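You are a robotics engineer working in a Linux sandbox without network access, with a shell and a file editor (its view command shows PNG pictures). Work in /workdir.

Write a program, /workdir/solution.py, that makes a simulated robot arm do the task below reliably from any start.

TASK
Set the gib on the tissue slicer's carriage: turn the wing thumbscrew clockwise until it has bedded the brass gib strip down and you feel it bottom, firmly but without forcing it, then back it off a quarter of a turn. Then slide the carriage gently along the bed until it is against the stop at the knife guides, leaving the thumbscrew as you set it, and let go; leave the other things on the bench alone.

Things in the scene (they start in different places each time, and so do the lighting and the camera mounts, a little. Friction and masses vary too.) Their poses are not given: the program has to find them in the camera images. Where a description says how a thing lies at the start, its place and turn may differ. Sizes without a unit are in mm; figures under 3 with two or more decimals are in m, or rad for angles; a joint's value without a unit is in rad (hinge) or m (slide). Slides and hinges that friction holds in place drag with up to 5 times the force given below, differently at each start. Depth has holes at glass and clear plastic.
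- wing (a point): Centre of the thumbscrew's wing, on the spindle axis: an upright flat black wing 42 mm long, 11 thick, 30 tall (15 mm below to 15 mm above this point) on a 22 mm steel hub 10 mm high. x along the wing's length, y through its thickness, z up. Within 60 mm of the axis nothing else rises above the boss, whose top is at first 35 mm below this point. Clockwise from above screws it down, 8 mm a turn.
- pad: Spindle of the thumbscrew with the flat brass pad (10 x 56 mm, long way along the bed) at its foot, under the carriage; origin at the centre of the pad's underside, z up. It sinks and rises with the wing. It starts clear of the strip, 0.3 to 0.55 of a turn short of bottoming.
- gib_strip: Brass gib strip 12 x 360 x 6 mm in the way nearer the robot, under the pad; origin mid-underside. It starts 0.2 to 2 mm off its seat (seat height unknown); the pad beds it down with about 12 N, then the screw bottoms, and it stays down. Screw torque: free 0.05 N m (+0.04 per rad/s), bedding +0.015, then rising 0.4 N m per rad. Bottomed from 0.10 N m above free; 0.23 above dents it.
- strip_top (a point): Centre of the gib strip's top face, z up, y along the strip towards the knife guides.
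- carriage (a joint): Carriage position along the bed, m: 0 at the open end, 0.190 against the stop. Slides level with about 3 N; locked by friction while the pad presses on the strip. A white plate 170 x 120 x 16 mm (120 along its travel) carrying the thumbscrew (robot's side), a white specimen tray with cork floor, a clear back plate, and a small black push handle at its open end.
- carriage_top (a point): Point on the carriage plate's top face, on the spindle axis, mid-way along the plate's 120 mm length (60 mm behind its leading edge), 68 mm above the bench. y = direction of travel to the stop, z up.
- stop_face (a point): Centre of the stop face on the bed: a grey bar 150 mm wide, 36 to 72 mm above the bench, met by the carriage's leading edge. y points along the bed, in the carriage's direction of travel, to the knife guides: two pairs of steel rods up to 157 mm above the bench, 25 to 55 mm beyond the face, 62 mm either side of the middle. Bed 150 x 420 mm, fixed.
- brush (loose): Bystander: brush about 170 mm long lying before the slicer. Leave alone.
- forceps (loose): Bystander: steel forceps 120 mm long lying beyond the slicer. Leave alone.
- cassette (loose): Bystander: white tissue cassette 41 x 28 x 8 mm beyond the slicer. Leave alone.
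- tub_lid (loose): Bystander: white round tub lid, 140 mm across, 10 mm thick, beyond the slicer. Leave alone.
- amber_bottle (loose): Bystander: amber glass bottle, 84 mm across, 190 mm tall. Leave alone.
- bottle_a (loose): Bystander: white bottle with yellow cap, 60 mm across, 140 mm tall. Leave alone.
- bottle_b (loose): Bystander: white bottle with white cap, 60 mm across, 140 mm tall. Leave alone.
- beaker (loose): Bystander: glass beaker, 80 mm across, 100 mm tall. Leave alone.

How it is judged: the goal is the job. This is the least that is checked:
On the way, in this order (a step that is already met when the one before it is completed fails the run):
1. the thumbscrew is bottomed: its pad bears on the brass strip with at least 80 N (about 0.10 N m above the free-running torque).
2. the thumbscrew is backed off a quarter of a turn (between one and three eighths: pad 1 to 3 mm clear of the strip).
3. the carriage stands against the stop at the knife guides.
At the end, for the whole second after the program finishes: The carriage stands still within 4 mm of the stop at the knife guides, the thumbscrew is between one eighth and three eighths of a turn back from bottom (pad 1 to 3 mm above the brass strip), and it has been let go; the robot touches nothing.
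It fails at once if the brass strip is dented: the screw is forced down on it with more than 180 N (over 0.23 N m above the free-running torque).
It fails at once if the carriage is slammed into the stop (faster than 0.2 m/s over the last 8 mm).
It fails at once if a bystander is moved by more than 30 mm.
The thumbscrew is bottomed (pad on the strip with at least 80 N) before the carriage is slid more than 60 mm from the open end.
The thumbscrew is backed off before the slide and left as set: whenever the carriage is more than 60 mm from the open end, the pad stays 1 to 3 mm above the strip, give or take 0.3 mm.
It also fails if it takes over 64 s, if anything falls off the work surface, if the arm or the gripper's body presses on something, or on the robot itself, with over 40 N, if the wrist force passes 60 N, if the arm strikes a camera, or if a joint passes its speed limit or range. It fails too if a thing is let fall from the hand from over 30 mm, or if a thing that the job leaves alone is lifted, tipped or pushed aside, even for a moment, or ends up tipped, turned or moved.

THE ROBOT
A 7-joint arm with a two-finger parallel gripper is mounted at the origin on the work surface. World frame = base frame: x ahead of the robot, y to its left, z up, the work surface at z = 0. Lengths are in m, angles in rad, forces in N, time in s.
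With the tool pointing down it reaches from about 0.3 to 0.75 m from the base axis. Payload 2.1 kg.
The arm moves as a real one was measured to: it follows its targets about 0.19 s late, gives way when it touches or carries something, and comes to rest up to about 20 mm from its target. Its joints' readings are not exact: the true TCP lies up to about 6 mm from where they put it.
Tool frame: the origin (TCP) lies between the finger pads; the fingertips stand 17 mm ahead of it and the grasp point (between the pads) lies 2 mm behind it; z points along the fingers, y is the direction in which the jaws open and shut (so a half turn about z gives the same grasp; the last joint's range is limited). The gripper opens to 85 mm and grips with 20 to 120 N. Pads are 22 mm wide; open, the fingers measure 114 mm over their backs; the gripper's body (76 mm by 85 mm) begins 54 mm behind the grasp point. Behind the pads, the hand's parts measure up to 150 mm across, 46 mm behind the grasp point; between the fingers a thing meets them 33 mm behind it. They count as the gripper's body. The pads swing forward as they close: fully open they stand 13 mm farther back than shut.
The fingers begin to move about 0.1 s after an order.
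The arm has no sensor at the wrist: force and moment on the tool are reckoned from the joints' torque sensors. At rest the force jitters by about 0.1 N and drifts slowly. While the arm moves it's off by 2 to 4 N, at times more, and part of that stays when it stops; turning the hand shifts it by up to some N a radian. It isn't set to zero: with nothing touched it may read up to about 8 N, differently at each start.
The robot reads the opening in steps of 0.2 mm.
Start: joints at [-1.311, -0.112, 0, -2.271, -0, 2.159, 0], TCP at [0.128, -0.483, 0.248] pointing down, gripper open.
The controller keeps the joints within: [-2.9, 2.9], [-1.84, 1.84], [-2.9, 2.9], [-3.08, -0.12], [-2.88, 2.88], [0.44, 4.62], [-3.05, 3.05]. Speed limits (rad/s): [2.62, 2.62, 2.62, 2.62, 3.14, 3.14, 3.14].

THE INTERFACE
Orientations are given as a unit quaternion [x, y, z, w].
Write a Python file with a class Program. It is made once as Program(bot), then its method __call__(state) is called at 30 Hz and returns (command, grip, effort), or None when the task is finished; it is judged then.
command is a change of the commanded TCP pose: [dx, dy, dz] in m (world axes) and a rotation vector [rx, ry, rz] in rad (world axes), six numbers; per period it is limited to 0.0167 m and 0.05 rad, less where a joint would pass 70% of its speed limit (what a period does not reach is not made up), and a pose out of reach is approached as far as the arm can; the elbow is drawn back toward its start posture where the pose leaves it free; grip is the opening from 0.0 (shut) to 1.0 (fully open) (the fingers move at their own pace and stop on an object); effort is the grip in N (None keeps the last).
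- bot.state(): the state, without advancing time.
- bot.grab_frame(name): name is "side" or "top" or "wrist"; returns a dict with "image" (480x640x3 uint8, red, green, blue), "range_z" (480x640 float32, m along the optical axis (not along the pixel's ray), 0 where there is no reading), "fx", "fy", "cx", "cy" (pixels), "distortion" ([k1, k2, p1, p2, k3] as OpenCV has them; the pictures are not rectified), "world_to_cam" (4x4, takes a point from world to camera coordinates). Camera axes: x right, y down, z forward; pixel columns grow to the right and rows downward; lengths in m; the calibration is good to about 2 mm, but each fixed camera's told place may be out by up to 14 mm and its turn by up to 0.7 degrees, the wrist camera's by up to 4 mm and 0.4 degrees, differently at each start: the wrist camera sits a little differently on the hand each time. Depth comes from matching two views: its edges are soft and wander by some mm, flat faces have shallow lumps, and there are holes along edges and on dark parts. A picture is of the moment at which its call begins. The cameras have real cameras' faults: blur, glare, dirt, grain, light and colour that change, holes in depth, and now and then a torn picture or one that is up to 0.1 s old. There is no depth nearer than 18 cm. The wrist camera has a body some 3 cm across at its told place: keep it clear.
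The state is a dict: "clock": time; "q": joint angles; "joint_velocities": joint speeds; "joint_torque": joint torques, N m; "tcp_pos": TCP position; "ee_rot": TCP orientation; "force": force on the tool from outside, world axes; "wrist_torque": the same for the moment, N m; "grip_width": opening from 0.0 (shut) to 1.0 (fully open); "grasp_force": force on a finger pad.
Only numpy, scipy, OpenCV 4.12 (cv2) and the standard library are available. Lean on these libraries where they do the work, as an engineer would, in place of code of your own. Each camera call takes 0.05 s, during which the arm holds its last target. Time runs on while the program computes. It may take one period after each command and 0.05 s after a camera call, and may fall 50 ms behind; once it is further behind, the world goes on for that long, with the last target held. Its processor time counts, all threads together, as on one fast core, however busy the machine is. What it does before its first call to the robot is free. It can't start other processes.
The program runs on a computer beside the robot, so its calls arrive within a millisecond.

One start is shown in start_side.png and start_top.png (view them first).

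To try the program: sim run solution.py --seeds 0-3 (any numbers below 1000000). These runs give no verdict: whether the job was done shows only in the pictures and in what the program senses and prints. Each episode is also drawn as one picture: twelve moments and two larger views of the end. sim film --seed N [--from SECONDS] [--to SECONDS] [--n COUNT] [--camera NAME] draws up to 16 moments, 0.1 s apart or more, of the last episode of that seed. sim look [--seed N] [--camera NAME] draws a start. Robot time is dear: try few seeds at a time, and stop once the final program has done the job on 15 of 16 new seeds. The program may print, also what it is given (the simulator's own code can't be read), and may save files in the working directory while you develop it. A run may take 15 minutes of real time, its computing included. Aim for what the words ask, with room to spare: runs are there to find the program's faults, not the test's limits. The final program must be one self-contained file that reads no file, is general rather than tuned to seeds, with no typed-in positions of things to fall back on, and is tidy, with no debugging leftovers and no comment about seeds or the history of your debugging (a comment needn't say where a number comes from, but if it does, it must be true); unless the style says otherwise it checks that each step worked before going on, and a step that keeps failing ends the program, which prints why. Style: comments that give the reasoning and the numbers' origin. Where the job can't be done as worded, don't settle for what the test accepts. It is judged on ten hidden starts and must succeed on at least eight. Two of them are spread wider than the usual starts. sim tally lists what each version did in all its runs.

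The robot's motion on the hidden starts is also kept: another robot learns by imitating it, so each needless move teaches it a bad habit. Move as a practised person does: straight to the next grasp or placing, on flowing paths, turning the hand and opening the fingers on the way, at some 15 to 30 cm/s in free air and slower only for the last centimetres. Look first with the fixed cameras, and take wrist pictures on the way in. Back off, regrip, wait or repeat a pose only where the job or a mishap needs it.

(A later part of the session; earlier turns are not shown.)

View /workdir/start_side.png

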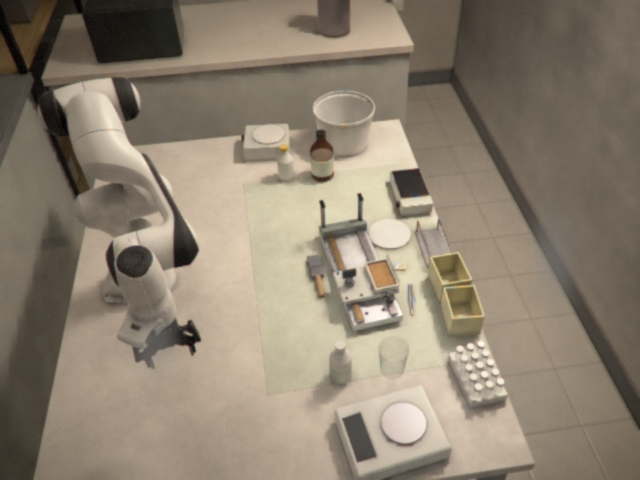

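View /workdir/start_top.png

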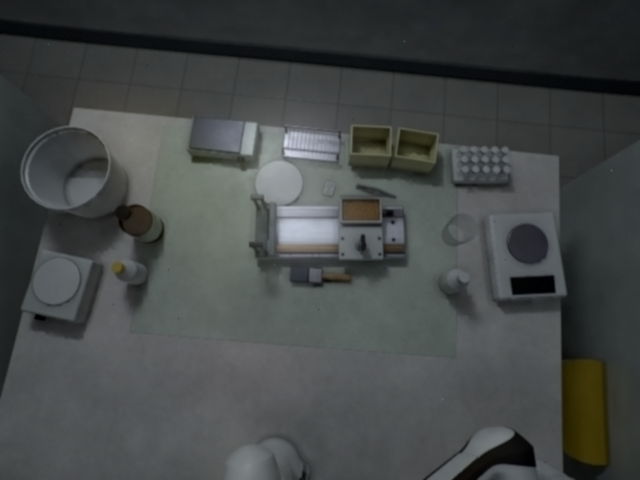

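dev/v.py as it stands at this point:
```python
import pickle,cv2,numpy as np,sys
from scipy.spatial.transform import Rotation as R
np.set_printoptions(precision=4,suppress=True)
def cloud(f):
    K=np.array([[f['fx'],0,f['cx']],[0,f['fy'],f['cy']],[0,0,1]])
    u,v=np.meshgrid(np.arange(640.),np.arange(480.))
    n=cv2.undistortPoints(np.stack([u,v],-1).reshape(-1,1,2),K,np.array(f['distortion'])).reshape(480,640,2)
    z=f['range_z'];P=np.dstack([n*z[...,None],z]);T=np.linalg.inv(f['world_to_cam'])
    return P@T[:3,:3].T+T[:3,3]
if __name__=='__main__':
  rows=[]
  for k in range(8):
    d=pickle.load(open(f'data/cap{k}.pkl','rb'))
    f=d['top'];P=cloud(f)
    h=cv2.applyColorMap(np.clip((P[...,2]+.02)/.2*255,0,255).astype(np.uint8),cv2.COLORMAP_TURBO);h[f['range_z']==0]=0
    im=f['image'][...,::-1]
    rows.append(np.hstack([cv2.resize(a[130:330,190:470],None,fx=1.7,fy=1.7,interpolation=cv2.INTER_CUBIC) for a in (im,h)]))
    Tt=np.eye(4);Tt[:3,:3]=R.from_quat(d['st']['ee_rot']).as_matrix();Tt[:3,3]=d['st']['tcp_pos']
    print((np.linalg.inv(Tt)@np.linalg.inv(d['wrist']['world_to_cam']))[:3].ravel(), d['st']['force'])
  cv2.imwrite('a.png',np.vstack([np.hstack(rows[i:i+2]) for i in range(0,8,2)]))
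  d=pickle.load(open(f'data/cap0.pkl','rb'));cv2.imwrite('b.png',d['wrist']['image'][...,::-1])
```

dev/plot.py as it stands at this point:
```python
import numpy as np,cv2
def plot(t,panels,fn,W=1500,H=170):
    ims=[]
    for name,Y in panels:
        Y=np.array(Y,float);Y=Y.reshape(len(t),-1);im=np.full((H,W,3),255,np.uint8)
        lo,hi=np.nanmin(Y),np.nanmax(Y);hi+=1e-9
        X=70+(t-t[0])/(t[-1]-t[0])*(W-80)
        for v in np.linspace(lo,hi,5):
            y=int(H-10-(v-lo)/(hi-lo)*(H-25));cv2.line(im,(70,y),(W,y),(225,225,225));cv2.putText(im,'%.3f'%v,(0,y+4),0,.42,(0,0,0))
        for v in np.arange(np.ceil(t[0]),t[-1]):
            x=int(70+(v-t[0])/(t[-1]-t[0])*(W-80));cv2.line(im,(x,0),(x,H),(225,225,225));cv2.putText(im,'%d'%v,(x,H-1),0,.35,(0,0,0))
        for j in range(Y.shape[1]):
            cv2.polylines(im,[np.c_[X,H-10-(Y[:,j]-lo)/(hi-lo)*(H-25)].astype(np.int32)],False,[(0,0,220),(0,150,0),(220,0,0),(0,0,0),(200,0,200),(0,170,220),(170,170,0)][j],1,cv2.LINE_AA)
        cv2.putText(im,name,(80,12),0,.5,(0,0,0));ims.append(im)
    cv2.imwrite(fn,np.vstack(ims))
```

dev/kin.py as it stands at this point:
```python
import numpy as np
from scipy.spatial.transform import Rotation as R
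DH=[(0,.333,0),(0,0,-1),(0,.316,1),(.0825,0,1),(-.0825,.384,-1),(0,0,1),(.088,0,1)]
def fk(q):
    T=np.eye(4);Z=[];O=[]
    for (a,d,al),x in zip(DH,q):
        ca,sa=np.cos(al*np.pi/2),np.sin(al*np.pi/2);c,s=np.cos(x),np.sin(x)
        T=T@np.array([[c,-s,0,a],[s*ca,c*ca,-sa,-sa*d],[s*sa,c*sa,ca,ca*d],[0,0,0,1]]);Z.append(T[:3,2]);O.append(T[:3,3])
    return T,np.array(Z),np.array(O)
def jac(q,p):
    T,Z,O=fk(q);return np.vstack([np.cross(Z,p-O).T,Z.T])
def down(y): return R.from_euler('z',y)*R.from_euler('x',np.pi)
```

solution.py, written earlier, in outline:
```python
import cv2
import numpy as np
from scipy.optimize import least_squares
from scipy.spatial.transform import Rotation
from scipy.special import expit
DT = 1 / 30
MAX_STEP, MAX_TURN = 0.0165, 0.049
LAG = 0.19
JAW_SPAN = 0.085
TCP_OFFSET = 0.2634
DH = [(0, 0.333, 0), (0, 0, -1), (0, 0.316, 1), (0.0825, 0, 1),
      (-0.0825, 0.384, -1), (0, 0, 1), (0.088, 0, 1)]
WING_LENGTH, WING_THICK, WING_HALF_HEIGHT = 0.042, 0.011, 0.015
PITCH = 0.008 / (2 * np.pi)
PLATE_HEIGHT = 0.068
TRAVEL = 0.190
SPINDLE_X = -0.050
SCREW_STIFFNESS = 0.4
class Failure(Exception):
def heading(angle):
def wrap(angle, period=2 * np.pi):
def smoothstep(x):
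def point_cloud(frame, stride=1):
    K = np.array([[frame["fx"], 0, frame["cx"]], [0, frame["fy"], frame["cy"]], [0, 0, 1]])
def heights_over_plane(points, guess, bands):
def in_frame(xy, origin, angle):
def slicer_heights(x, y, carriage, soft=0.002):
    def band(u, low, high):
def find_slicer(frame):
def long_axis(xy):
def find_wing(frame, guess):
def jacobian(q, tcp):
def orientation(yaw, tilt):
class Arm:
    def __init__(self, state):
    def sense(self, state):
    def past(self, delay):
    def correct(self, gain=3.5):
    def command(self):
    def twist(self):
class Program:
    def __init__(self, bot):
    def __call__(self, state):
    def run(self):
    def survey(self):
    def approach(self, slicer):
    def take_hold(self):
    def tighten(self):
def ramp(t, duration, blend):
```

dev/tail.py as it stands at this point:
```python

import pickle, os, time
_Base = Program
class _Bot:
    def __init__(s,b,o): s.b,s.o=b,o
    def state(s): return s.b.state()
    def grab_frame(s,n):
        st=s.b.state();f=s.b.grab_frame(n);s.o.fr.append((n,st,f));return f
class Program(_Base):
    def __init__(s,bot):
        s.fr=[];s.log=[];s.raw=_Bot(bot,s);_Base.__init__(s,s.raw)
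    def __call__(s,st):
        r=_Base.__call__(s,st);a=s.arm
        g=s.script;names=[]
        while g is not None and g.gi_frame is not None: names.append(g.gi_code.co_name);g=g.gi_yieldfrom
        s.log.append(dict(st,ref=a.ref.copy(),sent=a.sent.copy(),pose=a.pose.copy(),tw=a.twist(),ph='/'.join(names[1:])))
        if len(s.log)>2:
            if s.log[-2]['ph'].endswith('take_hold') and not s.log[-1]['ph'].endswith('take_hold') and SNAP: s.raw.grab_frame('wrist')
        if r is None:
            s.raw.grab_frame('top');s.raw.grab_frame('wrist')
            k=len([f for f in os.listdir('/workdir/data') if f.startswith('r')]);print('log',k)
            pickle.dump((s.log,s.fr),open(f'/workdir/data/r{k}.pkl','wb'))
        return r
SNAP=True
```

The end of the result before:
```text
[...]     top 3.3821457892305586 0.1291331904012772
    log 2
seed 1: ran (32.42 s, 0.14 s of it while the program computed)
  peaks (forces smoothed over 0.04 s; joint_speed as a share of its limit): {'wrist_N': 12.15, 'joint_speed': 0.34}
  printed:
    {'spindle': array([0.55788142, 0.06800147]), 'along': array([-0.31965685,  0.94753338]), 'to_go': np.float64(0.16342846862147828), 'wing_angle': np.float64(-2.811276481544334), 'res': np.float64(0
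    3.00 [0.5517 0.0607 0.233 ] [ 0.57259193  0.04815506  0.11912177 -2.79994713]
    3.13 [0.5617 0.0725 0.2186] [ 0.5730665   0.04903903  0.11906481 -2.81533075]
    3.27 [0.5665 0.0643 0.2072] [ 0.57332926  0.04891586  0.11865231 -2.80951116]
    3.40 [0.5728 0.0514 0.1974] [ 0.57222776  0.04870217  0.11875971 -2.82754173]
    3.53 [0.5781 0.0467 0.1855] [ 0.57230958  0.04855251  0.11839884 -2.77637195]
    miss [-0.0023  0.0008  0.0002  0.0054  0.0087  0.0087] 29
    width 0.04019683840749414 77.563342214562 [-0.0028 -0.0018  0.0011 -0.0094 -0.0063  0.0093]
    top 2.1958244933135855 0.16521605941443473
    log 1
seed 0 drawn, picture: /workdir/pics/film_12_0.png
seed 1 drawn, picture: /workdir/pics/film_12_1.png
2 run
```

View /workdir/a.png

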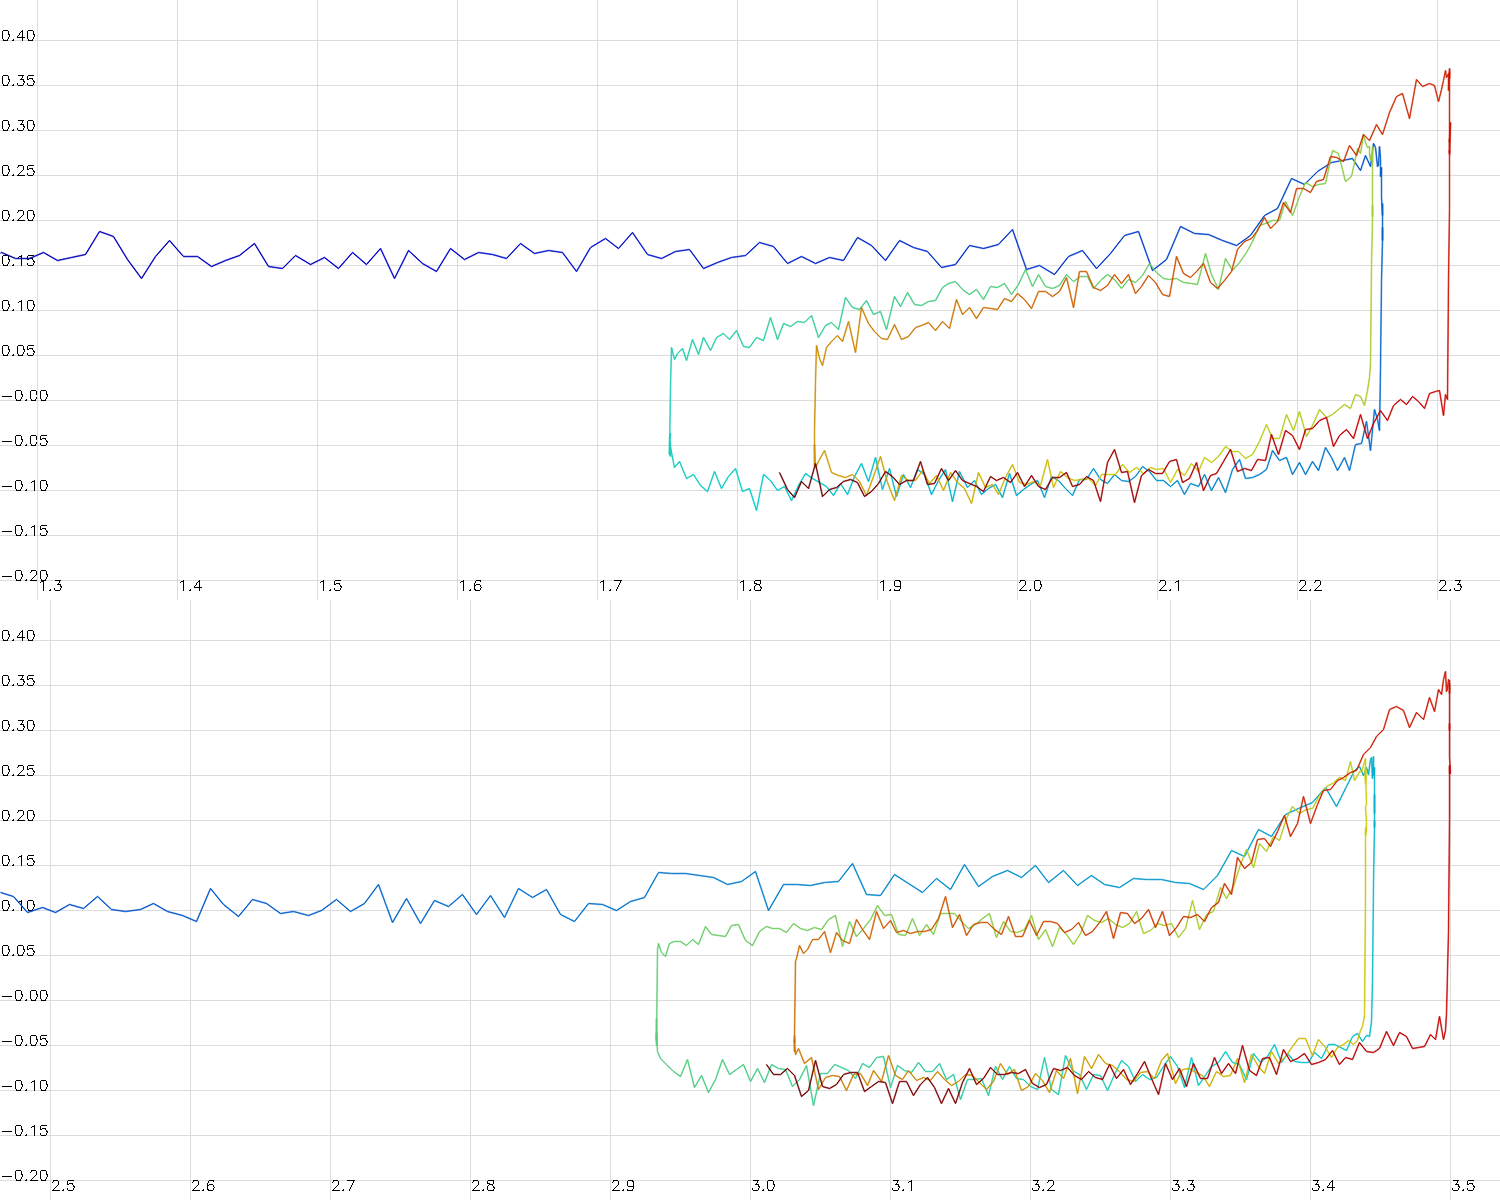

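```bash
cd /workdir; cat > dev/ax.py <<'E'

def _tighten(self):
    arm=self.arm;origin=arm.yaw;r0=arm.ref.copy()
    u=np.array([-0.2644,0.9644,0]);v=np.array([u[1],-u[0],0]);Z=np.array([0,0,1.])
    st=dict(a=0.,off=np.zeros(3))
    def to(a,off,T,tag=''):
        a0,o0=st['a'],st['off'];n=int(T*30);self.tag=tag
        for i in range(1,n+1):
            k=ramp(i*DT,n*DT,.15);st['a']=a0+(a-a0)*k;st['off']=o0+(off-o0)*k
            arm.ref[3]=r0[3]-st['a'];arm.ref[:3]=r0[:3]+st['off']-Z*PITCH*st['a'];yield
    for nm,o in(('none',0*Z),('down',-.022*Z),('up',.022*Z),('side',.012*v)):
        yield from to(0,o,.7)
        yield from to(.6,o,1.7,nm+' cw')
        yield from to(0,o,1.7,nm+' ccw')
    yield from to(2.7,0*Z,2.5)
    knee=3.33+.035
    o=0*Z
    def push(a,tag,d):
        nonlocal o
        yield from to(a,o,.3)
        yield from to(a,o+u*d,1.8,tag)
        p=arm.pos.copy()
        o=u*((p-r0[:3])@u)
        yield from to(a,o,.6)
    yield from push(2.7,'free',-.018)
    yield from to(3.15,o,.8)
    yield from push(3.15,'bed',.025)
    yield from to(knee+.04,o,1.)
    yield from push(knee+.04,'load',-.032)
    yield from to(knee+.10,o,.6)
    yield from to(knee+.10,o,.5)
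    yield from to(knee+.04-.045,o,.6)
    yield from push(knee+.04-.045,'unload',.032)
Program.tighten=_tighten
Program.tag=''
E
sed -i "s/ph='\/'.join(names\[1:\]))/ph='\/'.join(names[1:]),tag=getattr(s,'tag',''))/" dev/tail.py
cat solution.py dev/ax.py dev/tail.py > dev/w.py; sim run dev/w.py --seeds 0 | cut -c1-200 | grep -v '^    [0-9]'
cat > dev/p8.py <<'E'
import sys;sys.path.insert(0,'dev')
from v import *;from plot import plot
log,fr=pickle.load(open(f'data/r3.pkl','rb'));log=[l for l in log if 'tighten' in l['ph']]
g=lambda k:np.array([l[k] for l in log]);tag=g('tag');t=g('clock');a=g('pose')[0,3]-g('pose')[:,3];tw=g('tw');F=g('force')
for n in('none','down','up','side'):
    r=[];f=[]
    for d in(' cw',' ccw'):
        m=(tag==n+d)&(a>.15)&(a<.42);r.append(tw[m].mean());f.append(F[m].mean(0))
    print(n,np.round(r,3),'fric %.3f mid %.3f'%((r[0]-r[1])/2,(r[0]+r[1])/2),np.mean(f,0))
u=np.array([-0.2644,0.9644,0]);p=g('pose')[:,:3];p0=p[0]
m=t>t[tag=='free'][0]-1
plot(t[m],[('a',a[m]),('tw',tw[m]),('pos,cmd',np.c_[(p-p0)@u,(g('ref')[:,:3]-p0)@u][m]),('pos',((p-p0)@u)[m]),('Fu',(F@u)[m]),('tilt',g('pose')[m,4:])],'a.png',H=220)
E
python3 dev/p8.py
```

View /workdir/a.png

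```text
seed 0: ran (41.0 s, 0.15 s of it while the program computed)
  peaks (forces smoothed over 0.04 s; joint_speed as a share of its limit): {'wrist_N': 20.66, 'joint_speed': 0.37}
  printed:
    {'spindle': array([0.48965101, 0.00420023]), 'along': array([-0.26443737,  0.96440286]), 'to_go': np.float64(0.1518156101358895), 'wing_angle': np.float64(-2.807888454839153), 'res': np.float64(0.
    miss [-0.0034 -0.      0.0014  0.0048  0.0015  0.0074] 29
    width 0.04035509367681499 77.86333322525024 [ 0.0006 -0.001   0.0006 -0.0044 -0.0048  0.0004]
    log 3
seed 0 drawn, picture: /workdir/pics/film_13_0.png
1 run
none [ 0.13  -0.086] fric 0.108 mid 0.022 [ -5.0388 -14.8474  -3.9517]
down [ 0.132 -0.108] fric 0.120 mid 0.012 [ -9.0274 -14.488    9.2212]
up [ 0.145 -0.102] fric 0.124 mid 0.022 [  1.2951 -15.0859 -22.6851]
side [ 0.14  -0.073] fric 0.106 mid 0.034 [ -7.7574 -16.1314  -5.6305]
```

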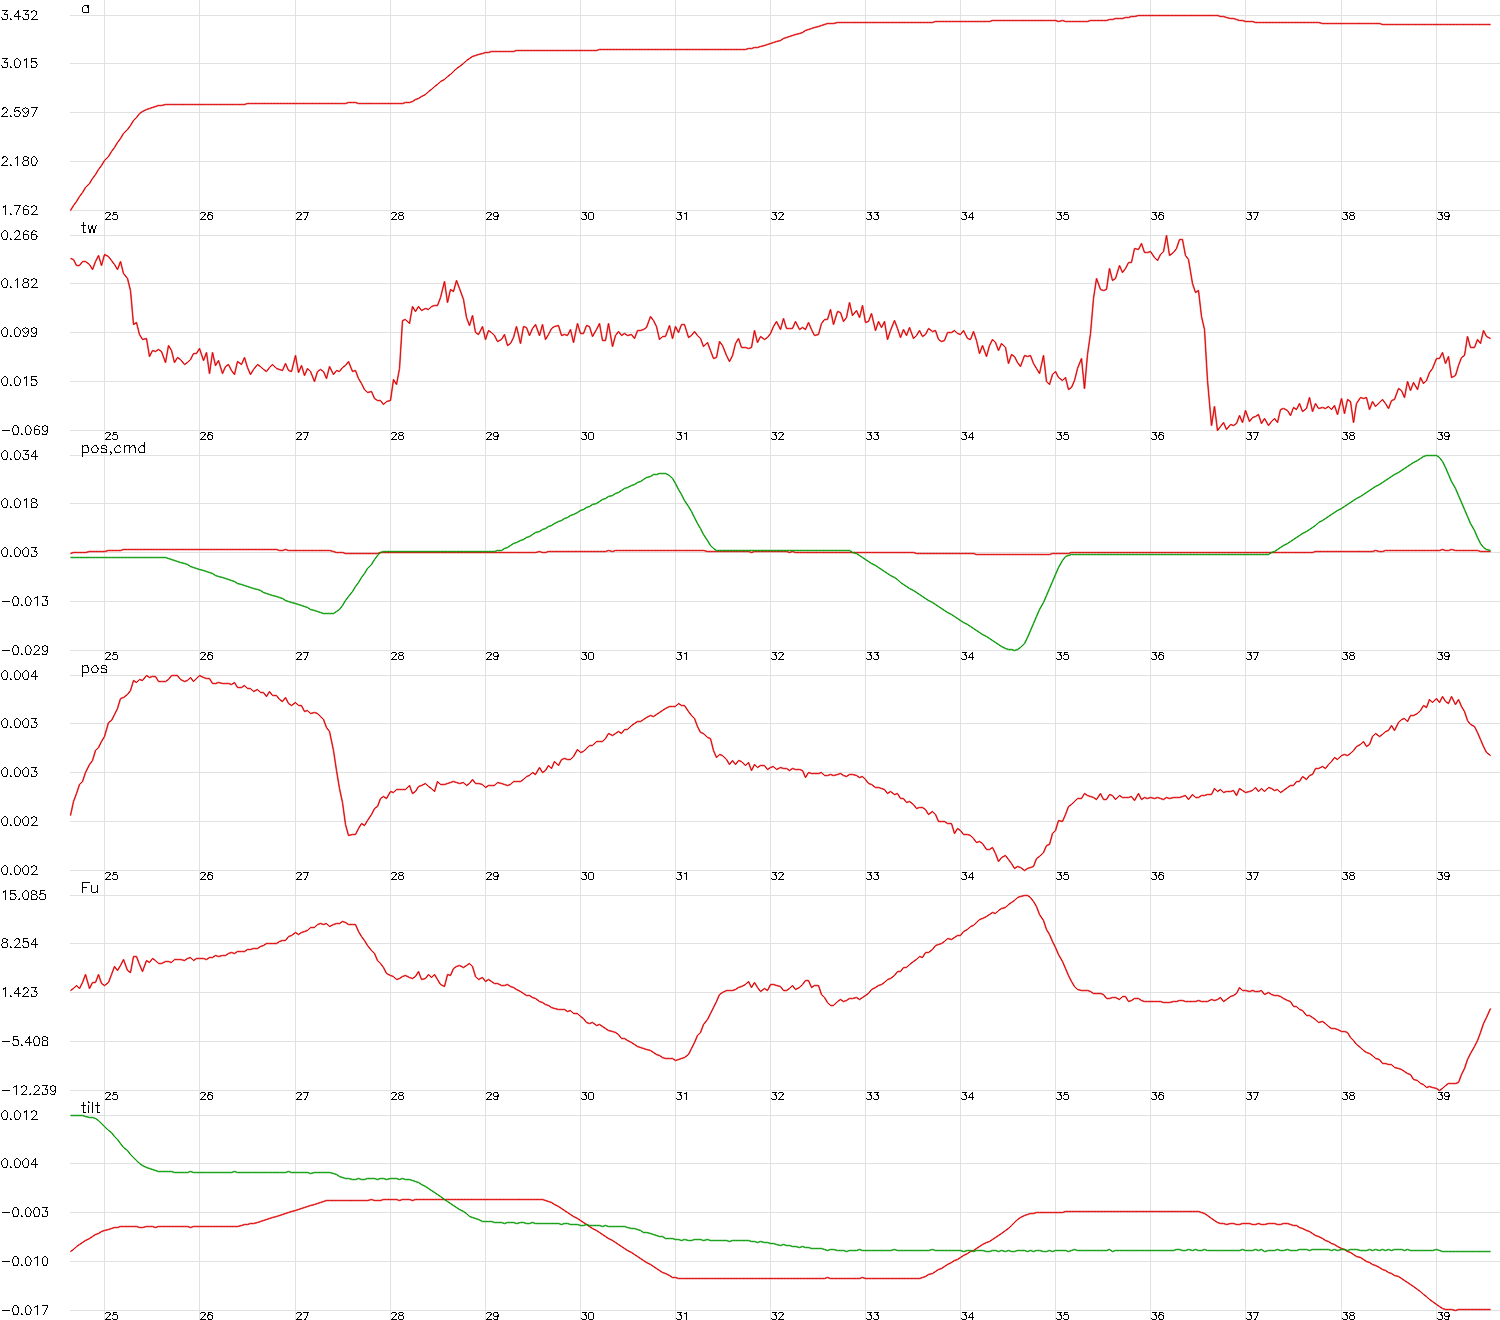

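```bash
cd /workdir; cat > dev/ax2.py <<'E'

def _tighten(self):
    arm=self.arm;r0=arm.ref.copy();a=0.;t=0.
    for tag,w,end in(('pre',-.3,-.45),('cw',.22,2.8),('ccw',-.22,-.45)):
        self.tag=tag
        while (end-a)*w>0:
            a+=w*DT;t+=DT*(tag!='pre')
            dz=.034*np.sin(2*np.pi*t/2.4)
            arm.ref[3]=r0[3]-a;arm.ref[:3]=r0[:3]+np.array([.4*dz,0,dz-PITCH*a]);yield
Program.tighten=_tighten
Program.tag=''
E
cat solution.py dev/ax2.py dev/tail.py > dev/w.py; sim run dev/w.py --seeds 0 | cut -c1-200 | grep -v '^    [0-9]'
cat > dev/p9.py <<'E'
import sys;sys.path.insert(0,'dev')
from v import *;from plot import plot
log,fr=pickle.load(open(f'data/r4.pkl','rb'));z0=np.mean([l['force'][2] for l in log if 'approach' in l['ph']][-25:]);log=[l for l in log if 'tighten' in l['ph']]
g=lambda k:np.array([l[k] for l in log]);tag=g('tag');t=g('clock');a=g('pose')[0,3]-g('pose')[:,3];tw=g('tw');F=g('force')
up=-(F[:,2]-z0);fit=tw*0
for d in('cw','ccw'):
    m=(tag==d)&(t>t[tag==d][0]+1.)
    for ex in(0,1):
        A=np.c_[up,abs(up),np.ones(len(t)),np.sin(a),np.cos(a)]
        if ex:A=np.c_[A,up*np.sin(a-1.2),up*(np.cos(a-1.2)-.6)]
        c=np.linalg.lstsq(A[m],tw[m],rcond=None)[0];print(d,c*1e3,(tw-A@c)[m].std());fit[m]=(A@c)[m]
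plot(t,[('a',a),('tw',np.c_[tw,fit]),('F',F),('z',g('pose')[:,2]+a*1.273e-3),('tilt',g('pose')[:,4:])],'a.png',H=260)
E
python3 dev/p9.py
```

View /workdir/a.png

```text
seed 0: ran (38.9 s, 0.15 s of it while the program computed)
  peaks (forces smoothed over 0.04 s; joint_speed as a share of its limit): {'wrist_N': 24.0, 'joint_speed': 0.28}
  printed:
    {'spindle': array([0.48965101, 0.00420023]), 'along': array([-0.26443737,  0.96440286]), 'to_go': np.float64(0.1518156101358895), 'wing_angle': np.float64(-2.807888454839153), 'res': np.float64(0.
    miss [-0.0034 -0.      0.0014  0.0048  0.0015  0.0074] 29
    width 0.04035509367681499 77.86333322525024 [ 0.0006 -0.001   0.0006 -0.0044 -0.0048  0.0004]
    log 4
seed 0 drawn, picture: /workdir/pics/film_14_0.png
1 run
cw [ 1.1793  0.9868 98.0731 -7.8432 -4.5723] 0.017277334310711257
cw [ 1.2358  0.9595 98.3282 -7.5872 -4.431   1.0051 -0.6785] 0.013268996190379483
ccw [  2.5959  -1.2296 -68.1349  -3.975   -6.7327] 0.020368114326104417
ccw [  2.6979  -1.2165 -62.9356 -10.3834  -9.2967   1.1544  -0.2354] 0.016196118008737773
```

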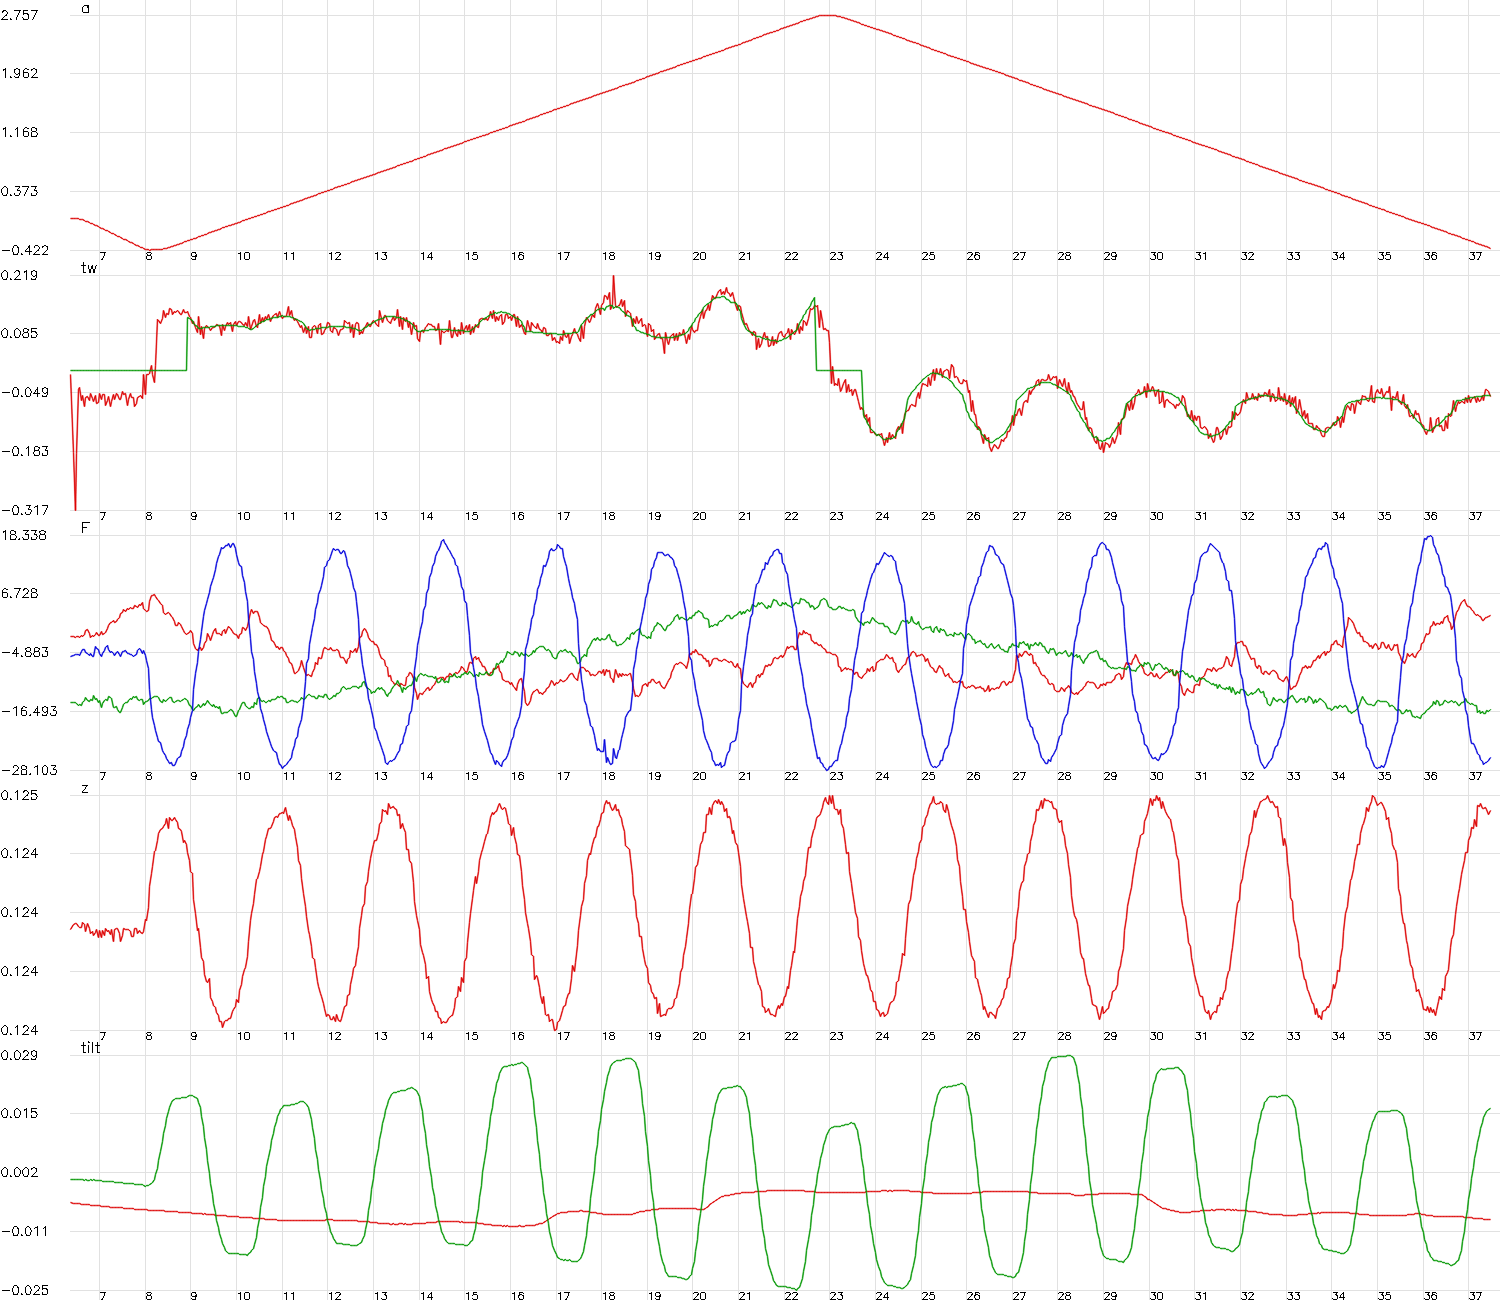

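```bash
cd /workdir; cat > dev/p10.py <<'E'
import sys;sys.path.insert(0,'dev')
from v import *;from plot import plot
log,fr=pickle.load(open(f'data/r4.pkl','rb'));z0=np.mean([l['force'][2] for l in log if 'approach' in l['ph']][-25:]);print(z0)
log=[l for l in log if 'tighten' in l['ph']]
g=lambda k:np.array([l[k] for l in log]);tag=g('tag');t=g('clock');a=g('pose')[0,3]-g('pose')[:,3];tw=g('tw');F=g('force')
up=-(F[:,2]-z0);rising=np.gradient(np.convolve(up,np.ones(7),'same'))>0
B=np.arange(-24,25,6)
for lo,hi in((-.3,.75),(.75,1.75),(1.7,2.7)):
  r=[]
  for d in('cw','ccw'):
    m=(tag==d)&(a>lo)&(a<hi);r.append([tw[m&(up>b)&(up<b+6)].mean() for b in B[:-1]])
  r=np.array(r)*1e3;print(lo,hi,'\n',np.vstack([B[:-1]+3,r,(r[0]-r[1])/2,r.mean(0)]).round())
Rm=R.from_quat(g('ee_rot')).as_matrix();Ft=np.einsum('nji,nj->ni',Rm,F);Mt=np.einsum('nji,nj->ni',Rm,g('wrist_torque'))
r=np.array([.014,-.047,.171]);Fz=np.c_[0*up,0*up,up]
Mw=np.einsum('nij,nj->ni',Rm,Mt-np.cross(r,Ft)+np.cross(r,Fz))
plot(t,[('tw',tw),('up',up),('M at wing',Mw[:,:2]),('reg',Mw[:,2]),('fric',g('joint_torque')[:,6]+Mt[:,2])],'a.png',H=260)
E
python3 dev/p10.py
```

View /workdir/a.png

```text
-4.025981576201736
-0.3 0.75 
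 [[ -21.  -15.   -9.   -3.    3.    9.   15.   21.]
 [  99.  102.   98.   95.  101.  105.  115.  122.]
 [-131. -118. -102.  -85.  -73.  -74.  -63.  -56.]
 [ 115.  110.  100.   90.   87.   90.   89.   89.]
 [ -16.   -8.   -2.    5.   14.   15.   26.   33.]]
0.75 1.75 
 [[ -21.  -15.   -9.   -3.    3.    9.   15.   21.]
 [  83.   91.   95.   92.   91.  104.  115.  135.]
 [-154. -133. -106.  -85.  -76.  -65.  -52.  -43.]
 [ 119.  112.  101.   88.   84.   84.   84.   89.]
 [ -36.  -21.   -5.    4.    8.   20.   31.   46.]]
1.7 2.7 
 [[ -21.  -15.   -9.   -3.    3.    9.   15.   21.]
 [  72.   80.   89.   97.  102.  105.  138.  166.]
 [-164. -141.  -99.  -65.  -65.  -54.  -36.  -16.]
 [ 118.  110.   94.   81.   84.   79.   87.   91.]
 [ -46.  -31.   -5.   16.   18.   26.   51.   75.]]
```

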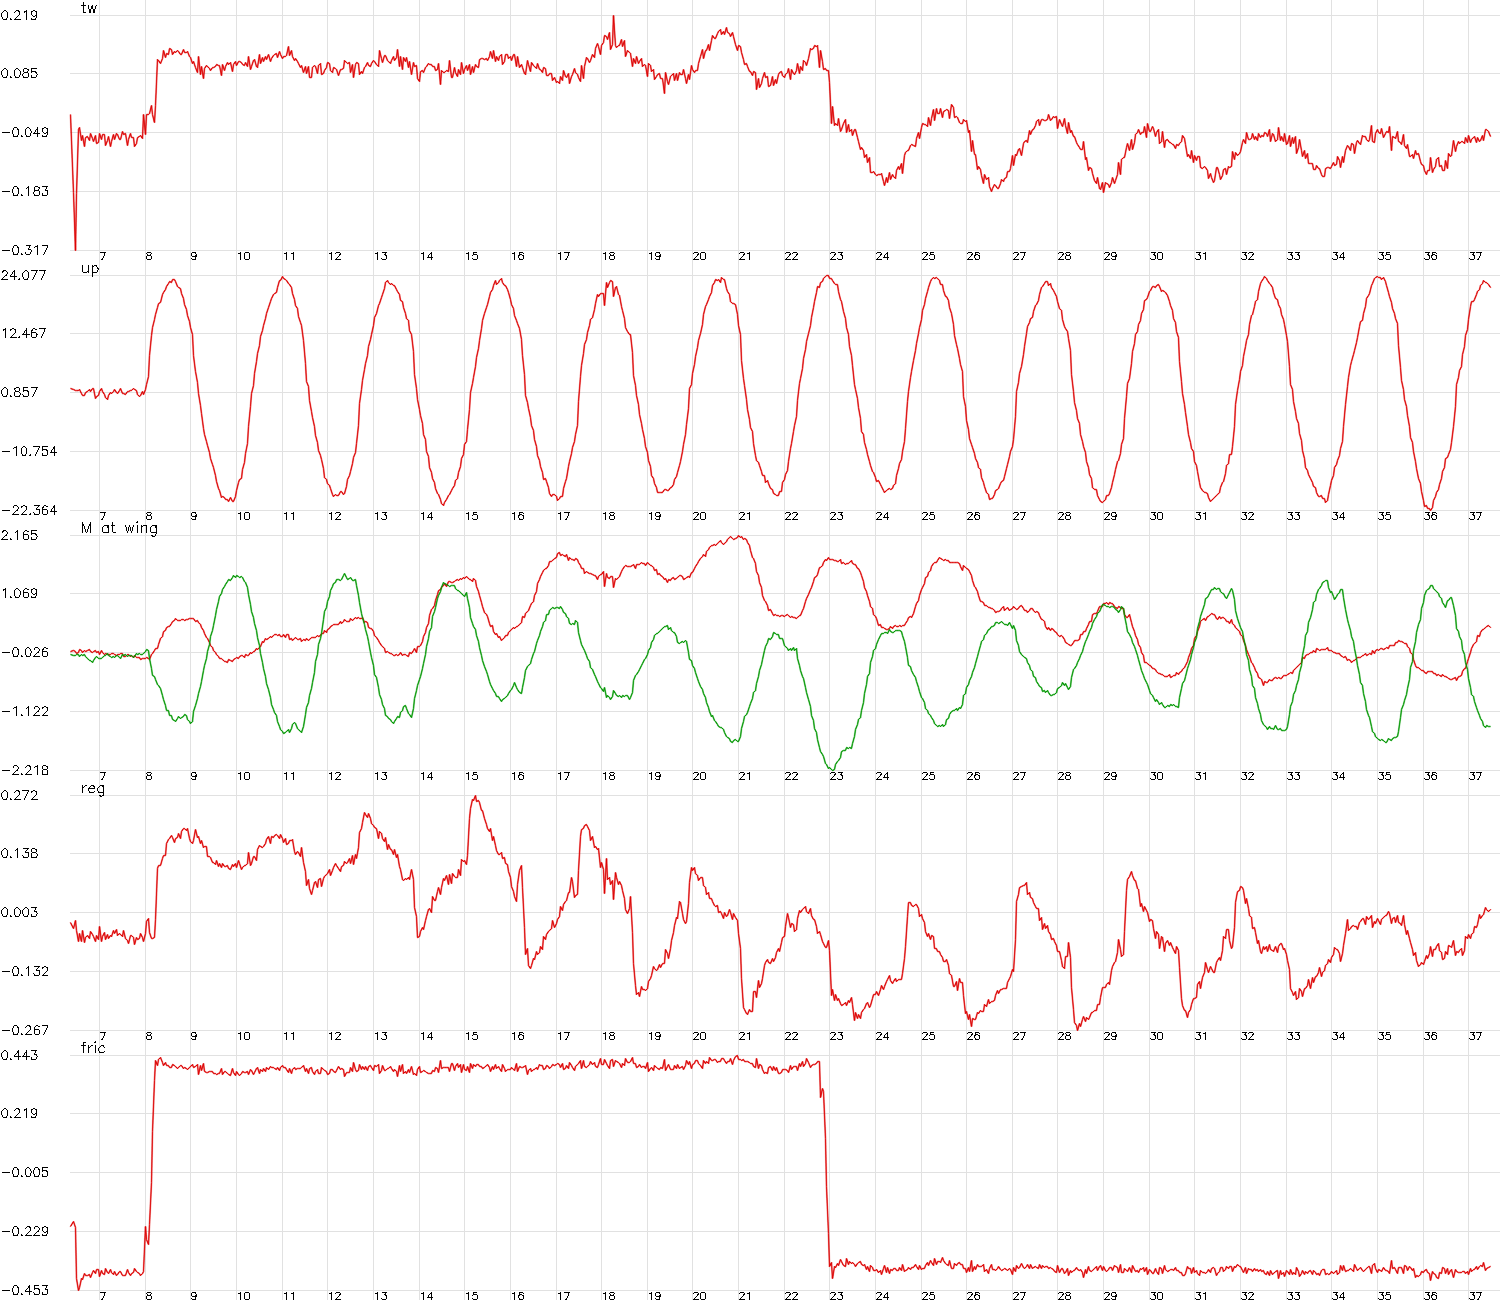

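```bash
cd /workdir; cat > dev/ax3.py <<'E'

def _tighten(self):
    arm=self.arm;r0=arm.ref.copy();origin=arm.yaw
    u=np.array([-0.2644,0.9644,0]);Z=np.array([0,0,1.])
    st=dict(a=0.,off=np.zeros(3))
    def put():
        arm.ref[3]=r0[3]-st['a'];arm.ref[:3]=r0[:3]+st['off']-Z*PITCH*st['a']
        arm.trim[4:]-=3*DT*arm.pose[4:]
    def to(a,off,T,tag=''):
        a0,o0=st['a'],st['off'];n=int(T*30);self.tag=tag
        for i in range(1,n+1):
            k=ramp(i*DT,n*DT,.15);st['a']=a0+(a-a0)*k;st['off']=o0+(off-o0)*k;put();yield
    for nm,dz in(('none',0),('down',-.04),('up',.04),('none2',0)):
        o=np.array([.3*dz,0,dz])
        yield from to(0,o,.8)
        yield from to(0,o,.8)
        yield from to(.55,o,1.7,nm+' cw')
        yield from to(0,o,1.7,nm+' ccw')
    yield from to(2.5,0*Z,2.2)
    yield from to(2.5,0*Z,.5)
    f0=arm.state['force']@u;self.tag='lock';w=.15;back=False
    for i in range(30*24):
        a=origin-arm.yaw;push=f0-arm.state['force']@u
        if not back:
            w=.2 if a<3.22 else .02
            if push>30 or a>3.42: back=True;st['a']-=.04;print('back',a,push)
        else:
            w=-.02
            if a<3.28:break
        st['a']+=w*DT
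        if push<32: st['off']=st['off']+u*DT*(.013 if not back else .004)
        if (arm.pos-r0[:3])@u>.135:break
        put();yield
Program.tighten=_tighten
Program.tag=''
E
cat solution.py dev/ax3.py dev/tail.py > dev/w.py; sim run dev/w.py --seeds 0 | cut -c1-200 | grep -v '^    [0-9]'
cat > dev/p8.py <<'E'
import sys;sys.path.insert(0,'dev')
from v import *;from plot import plot
log,fr=pickle.load(open(f'data/r5.pkl','rb'));log=[l for l in log if 'tighten' in l['ph']]
g=lambda k:np.array([l[k] for l in log]);tag=g('tag');t=g('clock');a=g('pose')[0,3]-g('pose')[:,3];tw=g('tw');F=g('force')
for n in('none','down','up','none2'):
    r=[];f=[];tl=[]
    for d in(' cw',' ccw'):
        m=(tag==n+d)&(a>.15)&(a<.4);r.append(tw[m].mean());f.append(F[m].mean(0));tl.append(g('pose')[m,4:].mean(0))
    print(n,np.round(r,3),'fric %.3f mid %.3f'%((r[0]-r[1])/2,(r[0]+r[1])/2),np.mean(f,0),tl)
u=np.array([-0.2644,0.9644,0]);p=g('pose')[:,:3];p0=p[0]
m=tag=='lock'
plot(t[m],[('a',np.clip(a[m],3.2,4)),('tw',tw[m]),('pos,cmd',np.c_[(p-p0)@u,(g('ref')[:,:3]-p0)@u][m]),('defl',((g('ref')[:,:3]-p)@u)[m]),('Fu',-(F@u)[m]),('tilt',g('pose')[m,4:])],'a.png',H=220)
E
python3 dev/p8.py
```

View /workdir/a.png

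```text
seed 0: ran (45.67 s, 0.15 s of it while the program computed)
  peaks (forces smoothed over 0.04 s; joint_speed as a share of its limit): {'wrist_N': 28.12, 'joint_speed': 0.39}
  printed:
    {'spindle': array([0.48965101, 0.00420023]), 'along': array([-0.26443737,  0.96440286]), 'to_go': np.float64(0.1518156101358895), 'wing_angle': np.float64(-2.807888454839153), 'res': np.float64(0.
    miss [-0.0034 -0.      0.0014  0.0048  0.0015  0.0074] 29
    width 0.04035509367681499 77.86333322525024 [ 0.0006 -0.001   0.0006 -0.0044 -0.0048  0.0004]
    back 3.420081704191718 26.19829025268964
    log 5
seed 0 drawn, picture: /workdir/pics/film_15_0.png
1 run
none [ 0.117 -0.075] fric 0.096 mid 0.021 [ -5.5038 -14.533   -4.2197] [array([0.0032, 0.0013]), array([0.0002, 0.001 ])]
down [ 0.167 -0.179] fric 0.173 mid -0.006 [ -5.5073 -13.7913  16.3591] [array([-0.0018, -0.0012]), array([ 0.0003, -0.0002])]
up [ 0.134 -0.027] fric 0.081 mid 0.054 [ -3.5513 -15.5339 -27.3122] [array([0.0006, 0.0011]), array([ 0.0006, -0.0013])]
none2 [ 0.125 -0.097] fric 0.111 mid 0.014 [ -1.8152 -15.2408  -7.4574] [array([-0.0004, -0.0014]), array([-0.0004, -0.0003])]
```

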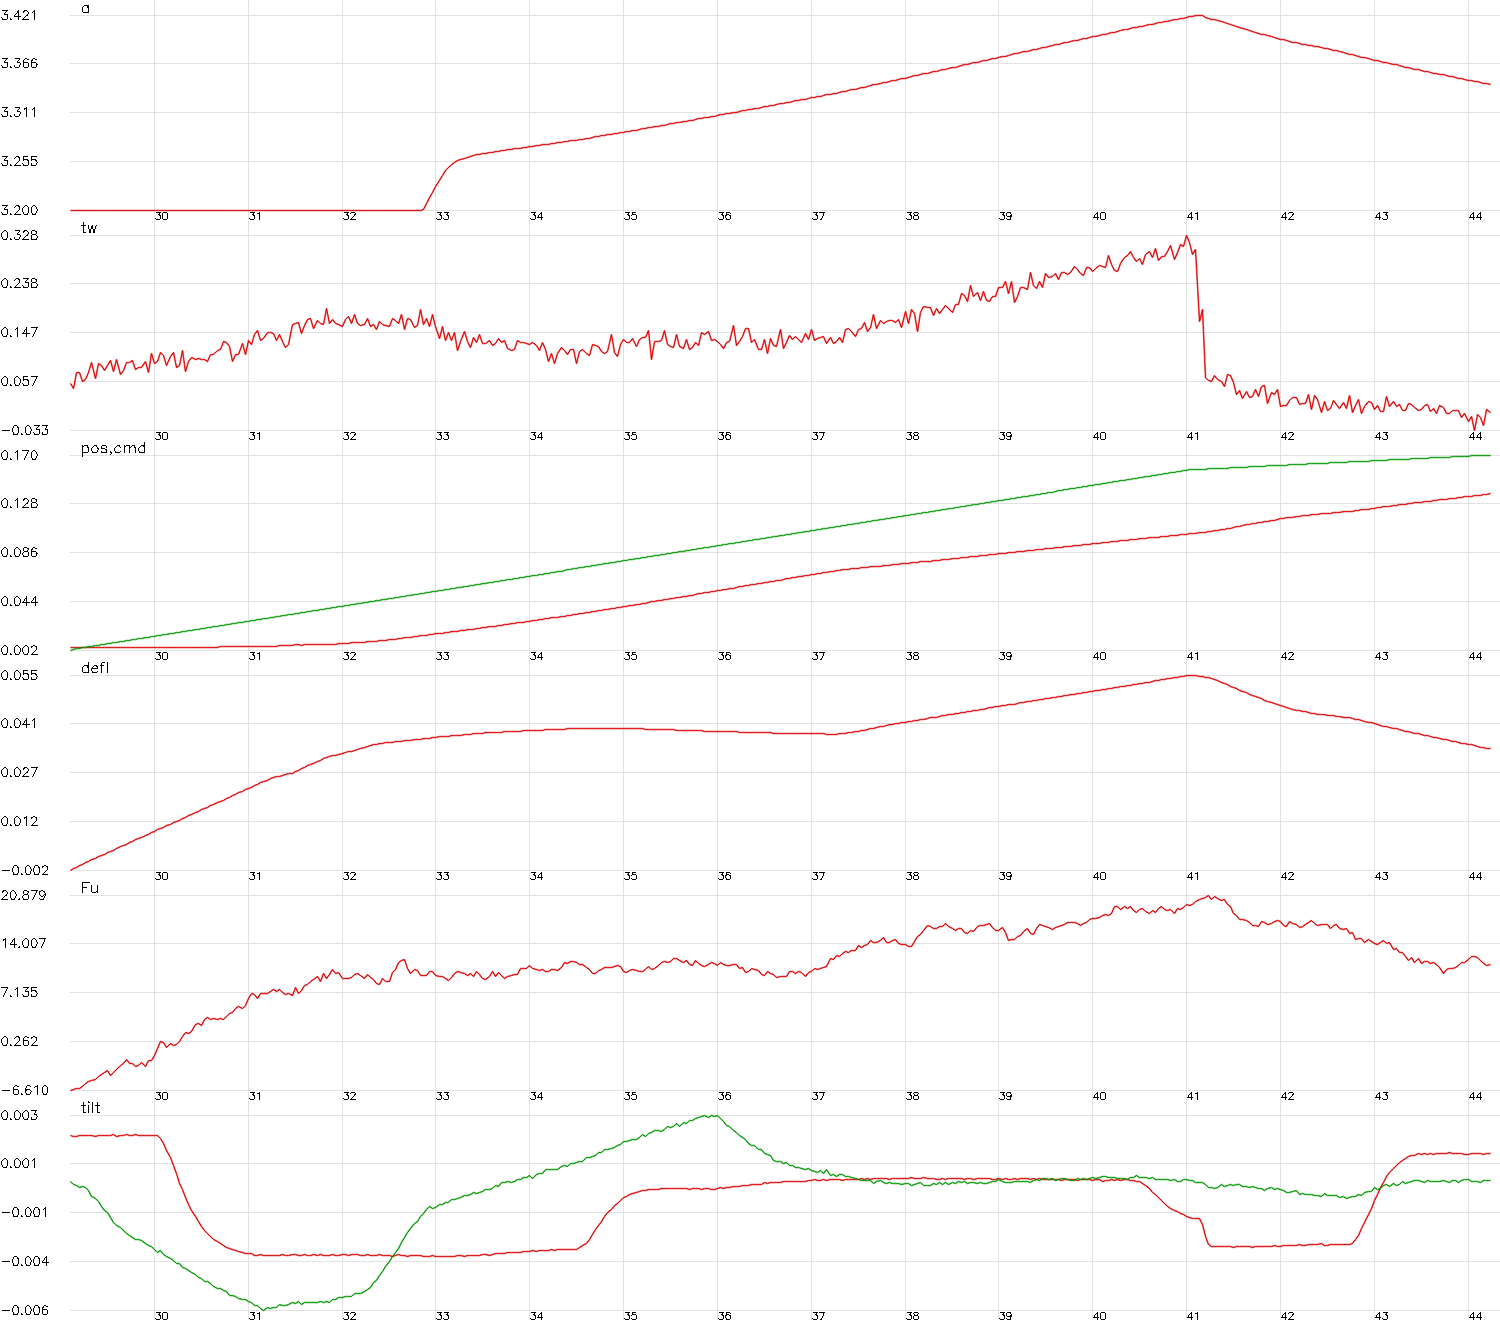

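```bash
cd /workdir; cat > dev/p11.py <<'E'
import sys;sys.path.insert(0,'dev');sys.path.insert(0,'.')
from v import *;from plot import plot;from kin import *
import solution as S
log,fr=pickle.load(open('data/e1_0.pkl','rb'))
arm=S.Arm(log[0]);tw=[]
for l in log:
    arm.sense(l);tw.append(arm.twist());arm.history.append((l['clock'],arm.ref,np.r_[l['cp'],l['cy'],0,0]))
g=lambda k:np.array([l[k] for l in log]);t=g('clock');tw=np.array(tw);qd=g('joint_velocities')[:,6]
for lo,hi in((5.5,10.5),(16,24.5)):
    m=(t>lo)&(t<hi);A=np.c_[qd,np.gradient(qd,t),np.ones(len(t)),t-lo];c=np.linalg.lstsq(A[m],tw[m],rcond=None)[0];print('free air',c,(tw-A@c)[m].std())
r=np.array([.014,-.047,.171])
for k in(3,5):
  log,fr=pickle.load(open(f'data/r{k}.pkl','rb'));f0=np.mean([l['force'] for l in log if 'approach' in l['ph']][-15:],0);log=[l for l in log if 'tighten' in l['ph']]
  tag=g('tag');a=g('pose')[0,3]-g('pose')[:,3];tw=g('tw');F=g('force');Rm=R.from_quat(g('ee_rot')).as_matrix()
  Ft=np.einsum('nji,nj->ni',Rm,F);Mt=np.einsum('nji,nj->ni',Rm,g('wrist_torque'));Ftrue=np.einsum('nji,nj->ni',Rm,F-f0)
  Mw=np.einsum('nij,nj->ni',Rm,Mt-np.cross(r,Ft)+np.cross(r*[1,1,0],Ftrue*[0,0,1]))
  for n in dict.fromkeys(tag):
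    if 'cw' in n:
      m=(tag==n)&(a>.15)&(a<.4);print(k,n.ljust(10),'%.3f'%tw[m].mean(),(F-f0)[m].mean(0).round(1),Mw[m].mean(0).round(2),g('joint_velocities')[m,6].mean().round(2),g('grasp_force')[m].mean().round(1))
E
python3 dev/p11.py
```

```text
free air [ 0.0826  0.0105 -0.0651  0.0039] 0.013767782249110684
free air [ 0.116  -0.0043 -2.5886  0.0008] 0.01637450896370143
3 none cw    0.130 [-3.8  2.3  0.5] [0.21 0.16 0.09] 0.39 78.0
3 none ccw   -0.086 [-0.5  0.3 -0.8] [ 0.14 -0.28 -0.03] -0.39 77.9
3 down cw    0.132 [-5.9  2.8 12. ] [0.28 0.47 0.06] 0.39 79.3
3 down ccw   -0.109 [-6.4  0.6 14. ] [ 0.07  0.49 -0.19] -0.39 79.5
3 up cw      0.146 [  3.3   1.7 -18.5] [ 0.12 -0.77  0.18] 0.39 75.9
3 up ccw     -0.102 [  5.2   0.3 -19.3] [ 0.02 -1.01 -0.  ] -0.39 75.8
3 side cw    0.140 [-4.8  0.4 -1.7] [0.09 0.11 0.  ] 0.39 77.8
3 side ccw   -0.075 [-5.  -0.3 -2.1] [-0.09 -0.06 -0.19] -0.39 77.8
5 none cw    0.117 [-4.2  2.1 -0.3] [0.   0.09 0.11] 0.36 78.0
5 none ccw   -0.075 [-1.2  1.3 -0.6] [-0.09 -0.08 -0.07] -0.35 78.0
5 down cw    0.167 [-3.2  3.3 20.7] [0.21 0.34 0.13] 0.35 80.4
5 down ccw   -0.179 [-2.2  1.5 19.6] [-0.01  0.27 -0.11] -0.35 80.5
5 up cw      0.134 [ -1.5   1.4 -23.7] [-0.1  -0.32  0.15] 0.36 75.6
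5 up ccw     -0.027 [ -0.   -0.1 -23.3] [-0.27 -0.19 -0.09] -0.35 75.6
5 none2 cw   0.125 [ 1.3  1.3 -4.8] [ 0.01 -0.23  0.14] 0.35 77.8
5 none2 ccw  -0.097 [ 0.7  0.6 -2.6] [-0.09 -0.16 -0.05] -0.35 77.9
```

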